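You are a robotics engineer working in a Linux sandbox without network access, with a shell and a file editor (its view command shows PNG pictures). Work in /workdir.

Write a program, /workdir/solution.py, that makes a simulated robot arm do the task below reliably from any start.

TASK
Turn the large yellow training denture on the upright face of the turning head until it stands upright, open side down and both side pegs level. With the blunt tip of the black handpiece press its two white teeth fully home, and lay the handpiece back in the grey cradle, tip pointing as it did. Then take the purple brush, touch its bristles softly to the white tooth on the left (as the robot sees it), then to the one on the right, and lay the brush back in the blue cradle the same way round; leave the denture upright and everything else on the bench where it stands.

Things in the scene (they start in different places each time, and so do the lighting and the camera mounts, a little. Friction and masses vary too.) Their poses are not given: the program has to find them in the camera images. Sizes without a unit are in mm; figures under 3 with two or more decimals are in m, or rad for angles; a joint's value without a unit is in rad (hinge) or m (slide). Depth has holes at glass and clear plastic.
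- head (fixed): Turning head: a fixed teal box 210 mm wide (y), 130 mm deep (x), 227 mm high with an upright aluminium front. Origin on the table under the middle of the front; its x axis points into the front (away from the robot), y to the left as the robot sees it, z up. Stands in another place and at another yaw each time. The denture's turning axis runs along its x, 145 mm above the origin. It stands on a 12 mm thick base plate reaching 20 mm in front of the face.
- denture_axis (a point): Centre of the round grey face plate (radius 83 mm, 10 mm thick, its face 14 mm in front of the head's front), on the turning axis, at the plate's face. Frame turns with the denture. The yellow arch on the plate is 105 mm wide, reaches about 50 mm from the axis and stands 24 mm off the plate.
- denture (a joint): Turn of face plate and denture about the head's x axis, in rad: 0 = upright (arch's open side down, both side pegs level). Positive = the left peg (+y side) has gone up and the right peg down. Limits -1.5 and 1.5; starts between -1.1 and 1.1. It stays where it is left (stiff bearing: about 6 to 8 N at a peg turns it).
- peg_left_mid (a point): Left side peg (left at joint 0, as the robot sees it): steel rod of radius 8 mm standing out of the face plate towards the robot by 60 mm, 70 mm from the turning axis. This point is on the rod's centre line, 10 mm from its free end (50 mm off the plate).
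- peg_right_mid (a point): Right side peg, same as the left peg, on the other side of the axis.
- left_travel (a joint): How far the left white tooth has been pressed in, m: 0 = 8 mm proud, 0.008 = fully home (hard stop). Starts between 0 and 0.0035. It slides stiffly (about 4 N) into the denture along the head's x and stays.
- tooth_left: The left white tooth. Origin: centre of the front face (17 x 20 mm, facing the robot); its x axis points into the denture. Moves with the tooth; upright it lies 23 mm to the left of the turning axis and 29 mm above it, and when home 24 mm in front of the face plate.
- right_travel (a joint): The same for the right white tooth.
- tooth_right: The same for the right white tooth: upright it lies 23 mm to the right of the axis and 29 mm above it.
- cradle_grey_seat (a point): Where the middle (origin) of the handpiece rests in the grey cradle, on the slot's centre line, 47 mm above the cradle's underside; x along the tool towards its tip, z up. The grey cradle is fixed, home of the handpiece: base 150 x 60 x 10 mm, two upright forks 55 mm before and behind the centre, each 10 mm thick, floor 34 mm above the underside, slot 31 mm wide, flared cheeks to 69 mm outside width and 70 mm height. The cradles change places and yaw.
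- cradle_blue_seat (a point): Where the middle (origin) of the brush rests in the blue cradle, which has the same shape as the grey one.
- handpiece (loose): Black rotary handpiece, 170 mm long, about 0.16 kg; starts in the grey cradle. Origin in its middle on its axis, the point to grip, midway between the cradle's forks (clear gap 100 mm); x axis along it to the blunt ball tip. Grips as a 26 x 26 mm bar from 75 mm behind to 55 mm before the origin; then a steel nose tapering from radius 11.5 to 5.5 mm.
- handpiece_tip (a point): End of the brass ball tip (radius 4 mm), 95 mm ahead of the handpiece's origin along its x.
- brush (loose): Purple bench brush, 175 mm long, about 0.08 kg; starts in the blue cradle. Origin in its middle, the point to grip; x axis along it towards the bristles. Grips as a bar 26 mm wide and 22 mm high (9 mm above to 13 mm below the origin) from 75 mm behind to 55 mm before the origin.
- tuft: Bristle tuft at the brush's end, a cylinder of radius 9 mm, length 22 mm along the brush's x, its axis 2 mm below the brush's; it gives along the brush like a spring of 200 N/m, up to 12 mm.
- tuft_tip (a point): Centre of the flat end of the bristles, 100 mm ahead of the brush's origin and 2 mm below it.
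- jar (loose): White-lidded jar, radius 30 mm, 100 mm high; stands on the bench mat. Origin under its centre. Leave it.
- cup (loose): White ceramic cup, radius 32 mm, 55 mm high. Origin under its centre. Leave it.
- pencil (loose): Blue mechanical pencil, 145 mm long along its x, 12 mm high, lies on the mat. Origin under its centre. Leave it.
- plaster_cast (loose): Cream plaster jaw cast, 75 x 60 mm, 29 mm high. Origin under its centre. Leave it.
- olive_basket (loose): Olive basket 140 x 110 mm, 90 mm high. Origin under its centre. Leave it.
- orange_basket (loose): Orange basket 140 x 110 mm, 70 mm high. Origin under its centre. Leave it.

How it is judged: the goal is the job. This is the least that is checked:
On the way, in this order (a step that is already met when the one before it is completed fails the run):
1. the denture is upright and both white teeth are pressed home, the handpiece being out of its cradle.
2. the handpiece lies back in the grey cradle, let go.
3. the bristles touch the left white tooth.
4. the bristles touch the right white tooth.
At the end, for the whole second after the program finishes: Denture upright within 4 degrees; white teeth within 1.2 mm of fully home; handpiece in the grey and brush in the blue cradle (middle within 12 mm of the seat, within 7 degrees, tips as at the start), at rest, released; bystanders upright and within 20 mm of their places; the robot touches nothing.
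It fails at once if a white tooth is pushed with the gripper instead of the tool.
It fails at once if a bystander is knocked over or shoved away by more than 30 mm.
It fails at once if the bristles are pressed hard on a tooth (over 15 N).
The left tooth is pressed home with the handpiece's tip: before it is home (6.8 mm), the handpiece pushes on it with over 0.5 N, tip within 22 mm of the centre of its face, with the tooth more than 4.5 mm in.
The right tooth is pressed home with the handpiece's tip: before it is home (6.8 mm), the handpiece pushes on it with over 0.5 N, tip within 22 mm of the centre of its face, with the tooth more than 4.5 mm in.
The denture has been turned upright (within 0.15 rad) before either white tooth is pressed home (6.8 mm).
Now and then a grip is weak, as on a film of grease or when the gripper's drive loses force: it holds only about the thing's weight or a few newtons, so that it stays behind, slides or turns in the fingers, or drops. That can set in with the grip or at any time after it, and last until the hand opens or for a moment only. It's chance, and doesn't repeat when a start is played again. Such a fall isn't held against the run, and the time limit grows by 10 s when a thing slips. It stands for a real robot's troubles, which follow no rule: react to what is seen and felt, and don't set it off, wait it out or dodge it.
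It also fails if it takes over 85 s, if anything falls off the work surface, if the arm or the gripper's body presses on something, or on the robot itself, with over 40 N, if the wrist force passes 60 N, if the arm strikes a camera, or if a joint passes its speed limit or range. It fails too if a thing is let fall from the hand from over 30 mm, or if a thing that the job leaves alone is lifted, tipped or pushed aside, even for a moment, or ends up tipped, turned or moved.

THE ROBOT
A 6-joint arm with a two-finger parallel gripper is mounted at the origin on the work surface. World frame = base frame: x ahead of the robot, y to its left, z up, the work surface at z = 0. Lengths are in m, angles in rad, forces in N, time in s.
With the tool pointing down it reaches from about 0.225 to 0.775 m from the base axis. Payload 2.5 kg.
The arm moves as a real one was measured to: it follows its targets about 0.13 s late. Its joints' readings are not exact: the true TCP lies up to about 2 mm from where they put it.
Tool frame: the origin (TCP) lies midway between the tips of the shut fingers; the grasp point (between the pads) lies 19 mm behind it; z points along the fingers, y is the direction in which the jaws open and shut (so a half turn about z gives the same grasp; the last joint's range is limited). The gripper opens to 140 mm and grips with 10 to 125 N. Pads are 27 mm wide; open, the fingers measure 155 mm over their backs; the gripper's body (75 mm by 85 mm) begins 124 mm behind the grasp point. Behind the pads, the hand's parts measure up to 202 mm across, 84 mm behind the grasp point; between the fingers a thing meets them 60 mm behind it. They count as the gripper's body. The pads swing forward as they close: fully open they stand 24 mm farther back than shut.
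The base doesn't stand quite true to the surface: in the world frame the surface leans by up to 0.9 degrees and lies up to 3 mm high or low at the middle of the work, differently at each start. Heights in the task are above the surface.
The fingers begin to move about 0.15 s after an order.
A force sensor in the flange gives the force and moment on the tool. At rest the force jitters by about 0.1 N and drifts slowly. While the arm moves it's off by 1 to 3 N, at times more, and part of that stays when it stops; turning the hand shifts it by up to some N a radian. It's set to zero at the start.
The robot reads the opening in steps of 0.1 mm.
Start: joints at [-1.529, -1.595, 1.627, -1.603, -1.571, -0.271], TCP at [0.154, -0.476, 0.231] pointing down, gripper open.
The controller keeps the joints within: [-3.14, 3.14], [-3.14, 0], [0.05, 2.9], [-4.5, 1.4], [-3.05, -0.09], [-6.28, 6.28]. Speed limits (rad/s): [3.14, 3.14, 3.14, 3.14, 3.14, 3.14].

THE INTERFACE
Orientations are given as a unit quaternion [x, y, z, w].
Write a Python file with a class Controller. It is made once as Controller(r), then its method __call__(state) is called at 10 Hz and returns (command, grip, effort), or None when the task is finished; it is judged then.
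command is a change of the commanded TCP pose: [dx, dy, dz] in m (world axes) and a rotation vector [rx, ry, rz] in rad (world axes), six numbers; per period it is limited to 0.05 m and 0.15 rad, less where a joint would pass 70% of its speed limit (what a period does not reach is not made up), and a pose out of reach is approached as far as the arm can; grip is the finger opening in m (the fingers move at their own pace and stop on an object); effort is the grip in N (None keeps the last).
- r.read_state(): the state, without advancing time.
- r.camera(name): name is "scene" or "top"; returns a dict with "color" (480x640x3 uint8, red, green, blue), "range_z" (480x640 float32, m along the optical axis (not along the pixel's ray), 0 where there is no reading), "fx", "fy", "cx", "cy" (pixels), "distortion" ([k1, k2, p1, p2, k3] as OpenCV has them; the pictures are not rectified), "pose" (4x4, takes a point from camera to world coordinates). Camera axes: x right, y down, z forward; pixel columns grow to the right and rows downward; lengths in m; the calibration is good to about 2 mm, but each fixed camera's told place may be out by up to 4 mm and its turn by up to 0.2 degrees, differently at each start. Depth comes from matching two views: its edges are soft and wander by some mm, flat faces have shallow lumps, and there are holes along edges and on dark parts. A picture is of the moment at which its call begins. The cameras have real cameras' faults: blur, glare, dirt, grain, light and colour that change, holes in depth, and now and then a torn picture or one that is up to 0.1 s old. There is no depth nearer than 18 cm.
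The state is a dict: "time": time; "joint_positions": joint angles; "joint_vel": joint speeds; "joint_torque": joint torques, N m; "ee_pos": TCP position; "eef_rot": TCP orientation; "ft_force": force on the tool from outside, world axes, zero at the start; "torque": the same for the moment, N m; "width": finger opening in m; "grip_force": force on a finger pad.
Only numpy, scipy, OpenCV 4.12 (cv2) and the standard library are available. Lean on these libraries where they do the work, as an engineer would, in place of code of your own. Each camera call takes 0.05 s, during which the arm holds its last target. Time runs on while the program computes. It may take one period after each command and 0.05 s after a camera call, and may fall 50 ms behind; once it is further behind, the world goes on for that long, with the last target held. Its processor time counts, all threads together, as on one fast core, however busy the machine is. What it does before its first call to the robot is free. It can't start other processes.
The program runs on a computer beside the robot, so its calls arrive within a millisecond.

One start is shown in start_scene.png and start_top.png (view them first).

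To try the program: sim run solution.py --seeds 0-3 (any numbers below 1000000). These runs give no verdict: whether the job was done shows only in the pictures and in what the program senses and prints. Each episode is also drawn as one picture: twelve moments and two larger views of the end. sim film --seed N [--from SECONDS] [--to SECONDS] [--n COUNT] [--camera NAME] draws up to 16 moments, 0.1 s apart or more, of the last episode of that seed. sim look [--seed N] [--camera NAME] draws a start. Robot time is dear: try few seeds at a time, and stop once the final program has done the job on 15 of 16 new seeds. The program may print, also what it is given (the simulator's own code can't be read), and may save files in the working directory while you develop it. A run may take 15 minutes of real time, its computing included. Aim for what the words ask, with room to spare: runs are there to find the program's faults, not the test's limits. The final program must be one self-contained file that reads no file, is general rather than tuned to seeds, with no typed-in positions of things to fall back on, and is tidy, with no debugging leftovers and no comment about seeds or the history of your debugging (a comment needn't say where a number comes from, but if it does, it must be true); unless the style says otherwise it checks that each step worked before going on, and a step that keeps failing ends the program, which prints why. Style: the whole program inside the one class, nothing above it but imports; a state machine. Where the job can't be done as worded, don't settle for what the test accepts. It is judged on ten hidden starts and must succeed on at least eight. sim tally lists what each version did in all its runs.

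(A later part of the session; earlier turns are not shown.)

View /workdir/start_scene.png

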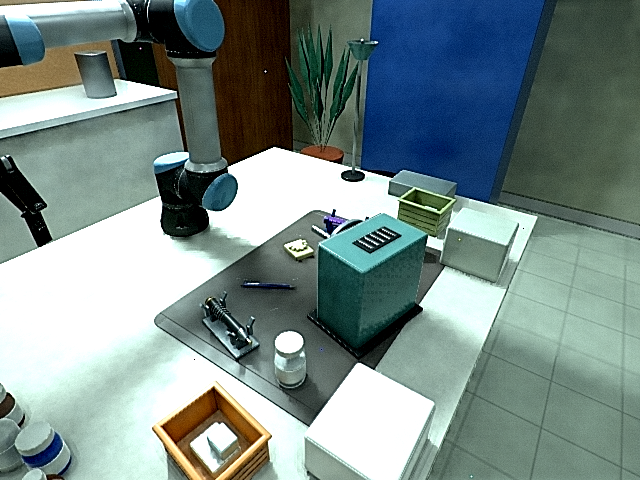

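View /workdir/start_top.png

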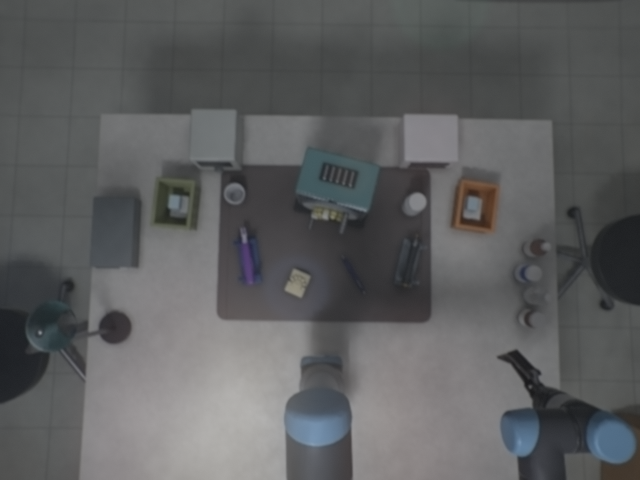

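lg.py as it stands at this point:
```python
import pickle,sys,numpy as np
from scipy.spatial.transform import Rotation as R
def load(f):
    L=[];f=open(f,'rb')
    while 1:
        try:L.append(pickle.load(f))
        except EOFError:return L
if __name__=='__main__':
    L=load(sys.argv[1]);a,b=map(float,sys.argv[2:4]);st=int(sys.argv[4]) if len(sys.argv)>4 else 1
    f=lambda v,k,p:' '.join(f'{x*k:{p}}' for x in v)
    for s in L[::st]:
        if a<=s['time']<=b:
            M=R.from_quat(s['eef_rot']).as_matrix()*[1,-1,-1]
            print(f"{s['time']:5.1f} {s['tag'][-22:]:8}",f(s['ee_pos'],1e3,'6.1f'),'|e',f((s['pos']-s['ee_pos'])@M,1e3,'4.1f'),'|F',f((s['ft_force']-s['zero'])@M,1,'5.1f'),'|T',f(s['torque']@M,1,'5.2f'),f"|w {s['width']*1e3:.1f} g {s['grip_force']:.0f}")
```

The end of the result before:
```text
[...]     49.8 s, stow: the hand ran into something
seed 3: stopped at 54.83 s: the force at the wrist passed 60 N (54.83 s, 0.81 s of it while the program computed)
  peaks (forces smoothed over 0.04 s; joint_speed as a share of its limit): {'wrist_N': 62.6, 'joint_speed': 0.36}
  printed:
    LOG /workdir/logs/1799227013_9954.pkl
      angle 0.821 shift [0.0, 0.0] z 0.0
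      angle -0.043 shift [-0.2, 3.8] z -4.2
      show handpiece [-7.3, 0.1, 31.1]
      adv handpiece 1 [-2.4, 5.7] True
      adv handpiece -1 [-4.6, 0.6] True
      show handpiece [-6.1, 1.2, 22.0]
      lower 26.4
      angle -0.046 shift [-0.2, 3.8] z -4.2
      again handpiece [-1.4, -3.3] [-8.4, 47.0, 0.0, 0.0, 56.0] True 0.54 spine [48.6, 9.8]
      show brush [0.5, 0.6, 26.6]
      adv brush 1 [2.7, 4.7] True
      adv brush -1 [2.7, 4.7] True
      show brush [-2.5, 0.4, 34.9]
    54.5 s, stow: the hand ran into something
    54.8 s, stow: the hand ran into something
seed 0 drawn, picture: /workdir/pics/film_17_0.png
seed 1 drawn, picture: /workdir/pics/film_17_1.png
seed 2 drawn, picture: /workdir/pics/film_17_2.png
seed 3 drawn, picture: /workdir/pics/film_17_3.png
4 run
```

```bash
cd /workdir; python3 lg.py logs/*9952.pkl 16.3 18.3; echo; python3 lg.py logs/*9952.pkl 55 59; echo; python3 lg.py logs/*9956.pkl 48 51;echo; python3 lg.py logs/*9955.pkl 47 50
```

View /workdir/pics/film_17_1.png

```text
 16.4 fetch/clasp/tare/wait  467.0 -238.5   27.1 |e  0.0 -0.0 -0.1 |F  -1.3  -1.5   0.5 |T -0.10  0.24  0.06 |w 56.0 g 0
 16.5 fetch/clasp  467.0 -238.6   27.0 |e  0.0 -0.0 -0.0 |F   0.0   0.0   0.0 |T -0.08  0.23  0.05 |w 56.0 g 0
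 16.6 fetch/clasp  467.0 -238.6   27.0 |e  0.0  0.0 -0.0 |F  -0.1   0.1  -0.2 |T -0.08  0.24  0.05 |w 56.0 g 0
 16.7 fetch/clasp  467.0 -238.6   27.0 |e -0.0  0.0 -0.0 |F  -0.0   0.2  -0.1 |T -0.09  0.23  0.05 |w 47.2 g 0
 16.8 fetch/clasp  467.0 -238.6   27.0 |e -0.0  0.0 -0.0 |F  -0.1   0.5  -0.2 |T -0.09  0.23  0.06 |w 37.2 g 0
 16.9 fetch/clasp  467.0 -238.6   27.0 |e  0.0  0.0 -0.0 |F   0.0   0.2  -0.1 |T -0.09  0.23  0.06 |w 27.3 g 0
 17.0 fetch/clasp  467.1 -238.6   27.0 |e -0.0  0.0 -0.0 |F  -0.0   0.2   0.1 |T -0.13  0.22  0.06 |w 25.6 g 11
 17.1 fetch/clasp/centre  467.1 -238.6   27.0 |e -0.0  0.0 -0.1 |F   0.2   0.4   0.5 |T -0.11  0.21  0.06 |w 25.6 g 11
 17.2 fetch/clasp/centre  467.1 -238.6   27.0 |e -0.0  0.0 -0.1 |F  -0.1   0.1   0.3 |T -0.12  0.22  0.07 |w 25.6 g 11
 17.3 fetch/wait  467.1 -238.6   27.0 |e -0.0  0.0 -0.1 |F   0.2   0.3   0.4 |T -0.11  0.22  0.07 |w 25.6 g 11
 17.4 fetch/wait  467.1 -238.6   27.0 |e -0.0  0.0 -0.1 |F  -0.1   0.0   0.2 |T -0.11  0.21  0.06 |w 25.6 g 11
 17.5 fetch/wait  467.1 -238.6   27.0 |e -0.0  0.0 -0.1 |F   0.0   0.4   0.2 |T -0.11  0.22  0.06 |w 25.6 g 11
 17.6 fetch/move  467.1 -238.6   27.0 |e -0.0  0.0  1.8 |F  -0.1  -0.0   0.3 |T -0.10  0.22  0.07 |w 25.6 g 11
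 17.7 fetch/move  467.0 -238.5   27.2 |e  0.1  0.0  8.0 |F  -0.2   0.2  -1.5 |T -0.17  0.23  0.06 |w 25.6 g 11
 17.8 fetch/move  466.9 -238.5   29.2 |e  0.2  0.0 17.2 |F  -0.5   0.4  -2.1 |T -0.16  0.23  0.06 |w 25.6 g 11
 17.9 fetch/move  466.8 -238.5   35.1 |e  0.3  0.1 24.3 |F   0.6   0.7  -3.0 |T -0.17  0.24  0.06 |w 25.6 g 11
 18.0 fetch/move  466.9 -238.5   45.2 |e  0.2  0.2 27.3 |F  -0.2   1.1  -1.1 |T -0.18  0.22  0.06 |w 25.5 g 11
 18.1 fetch/move  467.0 -238.6   57.5 |e  0.1  0.3 26.2 |F  -0.1   0.5  -2.0 |T -0.08  0.22  0.06 |w 25.3 g 11
 18.2 recove    467.1 -238.7   70.1 |e  0.0  0.0  0.0 |F  -0.3  -0.0  -1.4 |T -0.09  0.23  0.06 |w 4.8 g 0
 18.3 recove/set_ja/wait  467.6 -239.1   78.1 |e -0.5  0.4 -8.0 |F   0.0  -0.2   2.0 |T -0.11  0.22  0.06 |w 0.0 g 0

 55.0 stow/travel/move  459.7   95.5  141.9 |e -11.4 70.4 -14.0 |F  -2.7  -1.3  -1.1 |T -0.12  0.15  0.04 |w 24.7 g 39
 55.1 stow/travel/move  463.2  128.1  135.8 |e -11.9 70.7 -14.1 |F   0.2  -2.0  -0.7 |T -0.10  0.15  0.03 |w 24.7 g 39
 55.2 stow/travel/move  466.7  161.0  129.7 |e -12.2 70.8 -14.2 |F  -1.0  -1.5   0.2 |T -0.11  0.15  0.04 |w 24.7 g 39
 55.3 stow/travel/move  470.2  193.9  123.6 |e -11.9 66.2 -13.3 |F   1.2  -2.5   0.1 |T -0.09  0.16  0.04 |w 24.7 g 39
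 55.4 stow/travel/move  473.5  226.2  117.5 |e -9.4 50.6 -10.2 |F   0.3  -0.2   0.2 |T -0.03  0.16  0.03 |w 24.7 g 39
 55.5 stow/travel/move  476.1  253.9  112.2 |e -5.3 27.7 -5.6 |F  -1.2   0.1  -1.5 |T  0.10  0.20  0.04 |w 24.7 g 39
 55.6 stow/move  477.7  272.0  108.7 |e -1.8 10.0 -3.9 |F  -0.5   0.4  -0.8 |T  0.14  0.19  0.03 |w 24.7 g 39
 55.7 stow/move  478.4  279.7  106.9 |e -0.3  2.3 -9.6 |F  -0.0   0.5   0.1 |T  0.02  0.18  0.04 |w 24.7 g 39
 55.8 stow/move  478.7  281.7  104.2 |e -0.1  0.2 -19.8 |F  -0.2   0.3   0.8 |T -0.06  0.15  0.03 |w 24.7 g 39
 55.9 stow/move  478.9  282.1   97.4 |e -0.2 -0.3 -25.8 |F  -0.1  -0.4   0.1 |T -0.08  0.15  0.04 |w 24.7 g 39
 56.0 stow/move  478.9  282.1   86.1 |e -0.1 -0.3 -22.0 |F   0.6  -0.3   0.6 |T -0.09  0.16  0.03 |w 24.7 g 39
 56.1 stow/move  478.6  282.1   74.2 |e  0.1 -0.1 -12.3 |F  -0.9  -1.1  -1.1 |T -0.10  0.17  0.03 |w 24.7 g 39
 56.2 /lower/lower/tare/wait  478.5  282.0   66.2 |e  0.2  0.1 -4.3 |F   0.1  -0.6  -1.1 |T -0.10  0.16  0.03 |w 24.7 g 39
 56.3 /lower/lower/tare/wait  478.5  282.0   62.8 |e  0.2  0.1 -0.9 |F  -0.3  -0.0  -0.7 |T -0.10  0.16  0.03 |w 24.7 g 39
 56.4 /lower/lower/tare/wait  478.6  282.1   62.0 |e  0.1  0.1 -0.1 |F   0.0  -0.1  -0.0 |T -0.09  0.14  0.04 |w 24.7 g 39
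 56.5 stow/lower/lower  478.6  282.1   61.9 |e  0.1  0.0 -1.9 |F   0.0   0.0   0.0 |T -0.09  0.15  0.03 |w 24.7 g 39
 56.6 stow/lower/lower  478.7  282.1   61.6 |e  0.0 -0.0 -3.6 |F   0.0   0.6   0.2 |T -0.09  0.15  0.04 |w 24.7 g 39
 56.7 stow/lower/lower  478.7  282.1   60.1 |e  0.0 -0.0 -4.1 |F   0.0  -0.1   0.3 |T -0.09  0.15  0.04 |w 24.7 g 39
 56.8 stow/lower/lower  478.7  282.1   58.2 |e  0.0 -0.0 -4.2 |F  -0.4  -0.4   0.0 |T -0.10  0.15  0.03 |w 24.7 g 39
 56.9 stow/lower/lower  478.7  282.1   56.2 |e  0.1 -0.0 -4.2 |F  -0.8   0.2   0.1 |T -0.10  0.14  0.03 |w 24.7 g 39
 57.0 stow/lower/lower  478.7  282.1   54.2 |e  0.1 -0.0 -4.2 |F  -1.2   0.6  -0.1 |T -0.07  0.15  0.03 |w 24.7 g 39
 57.1 stow/lower/lower  478.7  282.1   52.2 |e  0.0 -0.0 -4.2 |F  -0.5   0.4   0.2 |T -0.09  0.15  0.03 |w 24.7 g 39
 57.2 stow/lower/lower  478.7  282.1   50.2 |e  0.0  0.0 -4.2 |F  -0.8   0.1  -0.2 |T -0.08  0.16  0.03 |w 24.7 g 39
 57.3 stow/lower/lower  478.7  282.1   48.2 |e  0.1 -0.0 -4.2 |F  -0.4  -0.4   0.0 |T -0.09  0.16  0.03 |w 24.7 g 39
 57.4 stow/lower/lower  478.7  282.1   46.2 |e  0.1  0.0 -4.2 |F  -0.1   0.4   0.2 |T -0.08  0.14  0.03 |w 24.7 g 39
 57.5 stow/lower/lower  478.7  282.1   44.2 |e  0.1  0.0 -4.2 |F  -0.1  -0.2   0.3 |T -0.09  0.14  0.04 |w 24.7 g 39
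 57.6 stow/lower/lower  478.7  282.1   42.2 |e  0.1 -0.0 -4.2 |F  -0.5   0.2  -0.0 |T -0.10  0.15  0.03 |w 24.7 g 39
 57.7 stow/lower/lower  478.7  282.1   40.2 |e  0.0 -0.0 -4.2 |F  -1.0  -0.2   0.2 |T -0.09  0.15  0.03 |w 24.7 g 39
 57.8 stow/lower/lower  478.7  282.1   38.2 |e  0.1  0.0 -4.2 |F  -0.4   0.0  -0.3 |T -0.08  0.14  0.04 |w 24.7 g 39
 57.9 stow/lower/lower  478.7  282.1   36.2 |e  0.1  0.0 -4.2 |F  -0.4   0.5  -0.4 |T -0.09  0.15  0.03 |w 24.7 g 39
 58.0 stow/lower/lower  478.7  282.1   34.2 |e  0.1  0.0 -4.2 |F  -0.2   0.5   0.2 |T -0.07  0.15  0.04 |w 24.7 g 39
 58.1 stow/lower/lower  478.7  282.1   32.2 |e  0.1 -0.0 -4.2 |F  -1.1  -0.1   1.2 |T -0.12  0.19  0.04 |w 24.7 g 39
 58.2 recove    479.6  282.3   31.7 |e  0.0  0.0  0.0 |F  -9.3  -7.7  39.2 |T -2.67  3.12 -0.23 |w 24.7 g 43
 58.3 stow/travel/move  480.1  282.3   31.8 |e -0.5 -0.1  3.4 |F  -9.2  -7.9  36.7 |T -2.87  3.13 -0.37 |w 24.7 g 43
 58.4 stow/travel/move  479.8  282.1   32.3 |e -0.4  0.2 15.4 |F  -0.1  -0.7  -0.5 |T -0.37  0.12 -0.02 |w 24.7 g 39
 58.5 stow/travel/move  479.2  282.1   36.0 |e -0.1  0.4 33.3 |F  -1.1   0.1  -1.3 |T -0.09  0.16  0.03 |w 24.7 g 39
 58.6 stow/travel/move  479.1  282.1   47.4 |e -0.2  0.4 43.5 |F  -0.8   0.2  -2.0 |T -0.18  0.16  0.02 |w 24.7 g 39
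 58.7 stow/travel/move  479.2  282.2   66.3 |e -0.4  0.1 37.2 |F  -1.0  -0.3  -0.4 |T -0.09  0.14  0.03 |w 24.7 g 39
 58.8 stow/travel/move  479.3  282.3   86.1 |e -0.5 -0.1 20.9 |F  -0.1   1.3   0.5 |T -0.07  0.16  0.04 |w 24.7 g 39
 58.9 stow/move  479.2  282.3   99.6 |e -0.4 -0.2  5.3 |F  -0.2   0.7   0.6 |T -0.10  0.15  0.04 |w 24.7 g 39

 48.1 stow/move  450.0  257.1   96.1 |e  0.2 -0.1 -20.9 |F   1.2  -1.6   1.8 |T  0.03 -0.05  0.08 |w 24.6 g 39
 48.2 stow/move  450.1  257.2   87.4 |e  0.1 -0.1 -21.9 |F   0.7  -1.3   1.4 |T  0.02 -0.03  0.07 |w 24.6 g 39
 48.3 stow/move  450.0  257.2   77.1 |e  0.1 -0.1 -17.1 |F   0.2  -1.5   0.9 |T  0.02 -0.04  0.08 |w 24.6 g 39
 48.4 stow/move  449.8  257.1   67.7 |e  0.2 -0.0 -9.3 |F   0.3  -0.2   0.0 |T  0.02 -0.03  0.08 |w 24.6 g 39
 48.5 /lower/lower/tare/wait  449.8  257.1   61.6 |e  0.2  0.0 -3.2 |F  -0.0  -0.8   0.7 |T  0.03 -0.02  0.07 |w 24.6 g 39
 48.6 /lower/lower/tare/wait  449.8  257.1   59.0 |e  0.2  0.0 -0.7 |F   0.1  -1.4   0.6 |T  0.03 -0.04  0.07 |w 24.6 g 39
 48.7 /lower/lower/tare/wait  449.9  257.1   58.4 |e  0.1  0.0 -0.0 |F  -0.6  -0.8   0.6 |T  0.02 -0.03  0.08 |w 24.6 g 39
 48.8 stow/lower/lower  449.9  257.1   58.3 |e  0.1  0.0 -1.9 |F   0.0   0.0   0.0 |T  0.02 -0.04  0.07 |w 24.6 g 39
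 48.9 stow/lower/lower  450.0  257.2   58.0 |e  0.1 -0.0 -3.6 |F   0.2   0.0   0.6 |T  0.03 -0.04  0.07 |w 24.6 g 39
 49.0 stow/lower/lower  450.0  257.2   56.5 |e  0.1 -0.0 -4.1 |F   0.0  -0.6  -0.0 |T  0.02 -0.03  0.07 |w 24.6 g 39
 49.1 stow/lower/lower  449.9  257.2   54.6 |e  0.1 -0.0 -4.2 |F   0.5  -1.1   0.5 |T  0.03 -0.04  0.07 |w 24.6 g 39
 49.2 stow/lower/lower  449.9  257.2   52.6 |e  0.1 -0.0 -4.2 |F   0.6  -0.6   0.1 |T  0.02 -0.03  0.07 |w 24.6 g 39
 49.3 stow/lower/lower  449.9  257.2   50.6 |e  0.1 -0.0 -4.2 |F   0.3  -0.1   0.1 |T  0.03 -0.03  0.08 |w 24.6 g 39
 49.4 stow/lower/lower  449.9  257.1   48.6 |e  0.1  0.0 -4.2 |F   0.5  -0.6  -0.6 |T  0.02 -0.03  0.07 |w 24.6 g 39
 49.5 stow/lower/lower  449.9  257.2   46.6 |e  0.1 -0.0 -4.2 |F  -0.0  -0.7  -0.7 |T  0.03 -0.03  0.07 |w 24.6 g 39
 49.6 stow/lower/lower  449.9  257.2   44.6 |e  0.1 -0.0 -4.2 |F   0.6  -0.1   0.2 |T  0.03 -0.03  0.07 |w 24.6 g 39
 49.7 stow/lower/lower  449.9  257.2   42.6 |e  0.1 -0.0 -4.2 |F  -0.1  -0.8  -0.7 |T  0.02 -0.04  0.07 |w 24.6 g 39
 49.8 stow/lower/lower  449.9  257.2   40.6 |e  0.1 -0.0 -4.2 |F   0.2  -1.0   0.2 |T  0.02 -0.03  0.06 |w 24.6 g 39
 49.9 stow/lower/lower  449.9  257.2   38.6 |e  0.1 -0.0 -4.2 |F   0.4  -0.6   0.5 |T  0.02 -0.04  0.06 |w 24.6 g 39
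 50.0 stow/lower/lower  449.9  257.2   36.6 |e  0.1 -0.0 -4.2 |F  -0.1  -0.2   0.4 |T  0.02 -0.04  0.06 |w 24.6 g 39
 50.1 stow/lower/lower  449.9  257.2   34.6 |e  0.1 -0.0 -4.2 |F   0.1  -0.1   0.0 |T  0.02 -0.04  0.07 |w 24.6 g 39
 50.2 stow/lower/lower  449.9  257.2   32.6 |e  0.1 -0.0 -4.2 |F   0.3  -0.3   0.2 |T  0.02 -0.04  0.08 |w 24.6 g 39
 50.3 stow/lower/lower  449.9  257.2   30.6 |e  0.1 -0.0 -4.2 |F   0.4  -0.4  -0.2 |T  0.02 -0.04  0.08 |w 24.6 g 39
 50.4 stow/lower/lower  449.9  257.2   28.6 |e  0.1 -0.0 -4.2 |F   0.1  -0.2   0.7 |T  0.03 -0.03  0.08 |w 24.6 g 39
 50.5 recove    451.0  257.5   28.1 |e  0.0  0.0  0.0 |F  -9.1  -2.0  40.3 |T -0.60  3.22  0.07 |w 24.7 g 43
 50.6 stow/travel/move  451.7  257.8   28.2 |e -3.8 -3.8 -0.0 |F  -8.2  -1.9  37.4 |T -0.53  3.02  0.07 |w 24.7 g 43
 50.7 stow/travel/move  451.2  257.2   28.5 |e -14.3 -15.9 -0.3 |F   2.2   0.7   7.4 |T  0.33 -0.34  0.07 |w 24.7 g 40
 50.8 stow/travel/move  447.6  253.3   28.5 |e -29.7 -34.2 -0.3 |F   8.1  23.9  -0.4 |T  7.74 -2.19 -0.40 |w 24.6 g 40

 47.0 stow/move  460.4 -254.5   95.1 |e  0.2 -0.5 -19.7 |F   0.9  -0.3   0.4 |T -0.04 -0.04 -0.00 |w 24.9 g 40
 47.1 stow/move  460.7 -254.9   88.2 |e -0.3 -0.3 -25.7 |F  -0.3   0.1  -0.4 |T -0.03 -0.02 -0.01 |w 24.9 g 40
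 47.2 stow/move  460.7 -254.9   77.0 |e -0.3 -0.2 -22.0 |F  -0.2   0.0  -0.6 |T -0.04 -0.02 -0.00 |w 24.9 g 40
 47.3 stow/move  460.5 -254.8   65.2 |e -0.0 -0.2 -12.3 |F   0.5  -0.1  -0.8 |T -0.03  0.01 -0.00 |w 24.9 g 40
 47.4 /lower/lower/tare/wait  460.4 -254.6   57.2 |e  0.2 -0.2 -4.3 |F   0.3  -0.4  -0.6 |T -0.03 -0.01 -0.00 |w 24.9 g 40
 47.5 /lower/lower/tare/wait  460.4 -254.7   53.8 |e  0.2 -0.1 -0.9 |F  -0.7  -0.6  -0.3 |T -0.03 -0.01 -0.00 |w 24.9 g 40
 47.6 /lower/lower/tare/wait  460.5 -254.7   53.0 |e  0.1 -0.1 -0.1 |F  -0.1  -0.3  -0.4 |T -0.03 -0.01  0.00 |w 24.9 g 40
 47.7 stow/lower/lower  460.5 -254.7   52.8 |e  0.1 -0.1 -1.9 |F   0.0   0.0   0.0 |T -0.03 -0.01 -0.00 |w 24.9 g 40
 47.8 stow/lower/lower  460.6 -254.8   52.5 |e -0.0 -0.1 -3.6 |F  -0.5  -0.4   0.5 |T -0.02 -0.01 -0.00 |w 24.9 g 40
 47.9 stow/lower/lower  460.6 -254.8   51.0 |e  0.0 -0.1 -4.1 |F   0.1   0.7   0.2 |T -0.03 -0.01 -0.00 |w 24.9 g 40
 48.0 stow/lower/lower  460.6 -254.8   49.1 |e  0.0 -0.1 -4.2 |F   0.6  -0.2   0.1 |T -0.04 -0.01 -0.01 |w 24.9 g 40
 48.1 stow/lower/lower  460.5 -254.8   47.1 |e  0.0 -0.1 -4.2 |F   0.6  -0.0   0.0 |T -0.02 -0.00 -0.00 |w 24.9 g 40
 48.2 stow/lower/lower  460.5 -254.8   45.1 |e  0.0 -0.1 -4.2 |F  -0.0   0.1  -0.3 |T -0.03 -0.01 -0.00 |w 24.9 g 40
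 48.3 stow/lower/lower  460.5 -254.7   43.1 |e  0.0 -0.1 -4.2 |F  -0.1   0.4  -0.2 |T -0.03 -0.01 -0.00 |w 24.9 g 40
 48.4 stow/lower/lower  460.5 -254.8   41.1 |e  0.0 -0.1 -4.2 |F   0.8   0.4   0.0 |T -0.03 -0.01 -0.00 |w 24.9 g 40
 48.5 stow/lower/lower  460.5 -254.8   39.1 |e  0.0 -0.1 -4.2 |F   0.4  -0.1   0.4 |T -0.04 -0.00 -0.00 |w 24.9 g 40
 48.6 stow/lower/lower  460.5 -254.7   37.1 |e  0.0 -0.1 -4.2 |F   0.0   0.2  -0.4 |T -0.03 -0.01 -0.00 |w 24.9 g 40
 48.7 stow/lower/lower  460.5 -254.8   35.1 |e  0.0 -0.1 -4.2 |F   0.6   0.7  -0.1 |T -0.03 -0.01 -0.01 |w 24.9 g 40
 48.8 stow/lower/lower  460.5 -254.8   33.1 |e  0.0 -0.1 -4.2 |F   0.0   0.3  -0.4 |T -0.03 -0.00  0.00 |w 24.9 g 40
 48.9 stow/lower/lower  460.5 -254.8   31.1 |e  0.0 -0.1 -4.2 |F  -0.2   0.8   0.0 |T -0.05 -0.01 -0.00 |w 24.9 g 40
 49.0 stow/lower/lower  460.6 -254.8   29.1 |e  0.0 -0.1 -4.2 |F   0.0   0.5   0.5 |T -0.04 -0.01 -0.01 |w 24.9 g 40
 49.1 stow/lower/lower  460.5 -254.8   27.1 |e  0.0 -0.1 -4.2 |F  -0.2   0.9  -0.4 |T -0.03 -0.00 -0.01 |w 24.9 g 40
 49.2 stow/lower/lower  460.5 -254.8   25.1 |e  0.0 -0.1 -4.2 |F  -0.4   0.3   0.2 |T -0.04 -0.01 -0.01 |w 24.9 g 40
 49.3 stow/lower/lower  460.5 -254.8   23.1 |e  0.0 -0.1 -4.2 |F  -0.3   0.5  -0.2 |T -0.03 -0.00 -0.01 |w 24.9 g 40
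 49.4 recove    461.4 -255.7   22.7 |e  0.0  0.0  0.0 |F  -6.4   2.9  37.3 |T  0.93  2.43 -0.05 |w 24.9 g 44
 49.5 stow/travel/move  461.9 -256.3   22.7 |e -4.2  3.6  0.0 |F  -6.5   2.9  35.4 |T  1.05  2.61 -0.12 |w 24.9 g 44
 49.6 stow/travel/move  461.5 -255.5   23.0 |e -16.7 14.5 -0.3 |F   1.9  -0.7   6.8 |T -0.28 -0.27  0.01 |w 24.9 g 41
 49.7 stow/travel/move  457.9 -251.3   23.1 |e -34.8 31.0 -0.3 |F   4.9 -15.2   0.1 |T -5.03 -0.99 -0.73 |w 24.9 g 41
 49.8 recove    448.3 -244.5   24.8 |e  0.0  0.0  0.0 |F  12.9 -78.3  -1.7 |T -24.84 -3.73  0.85 |w 24.9 g 45
```

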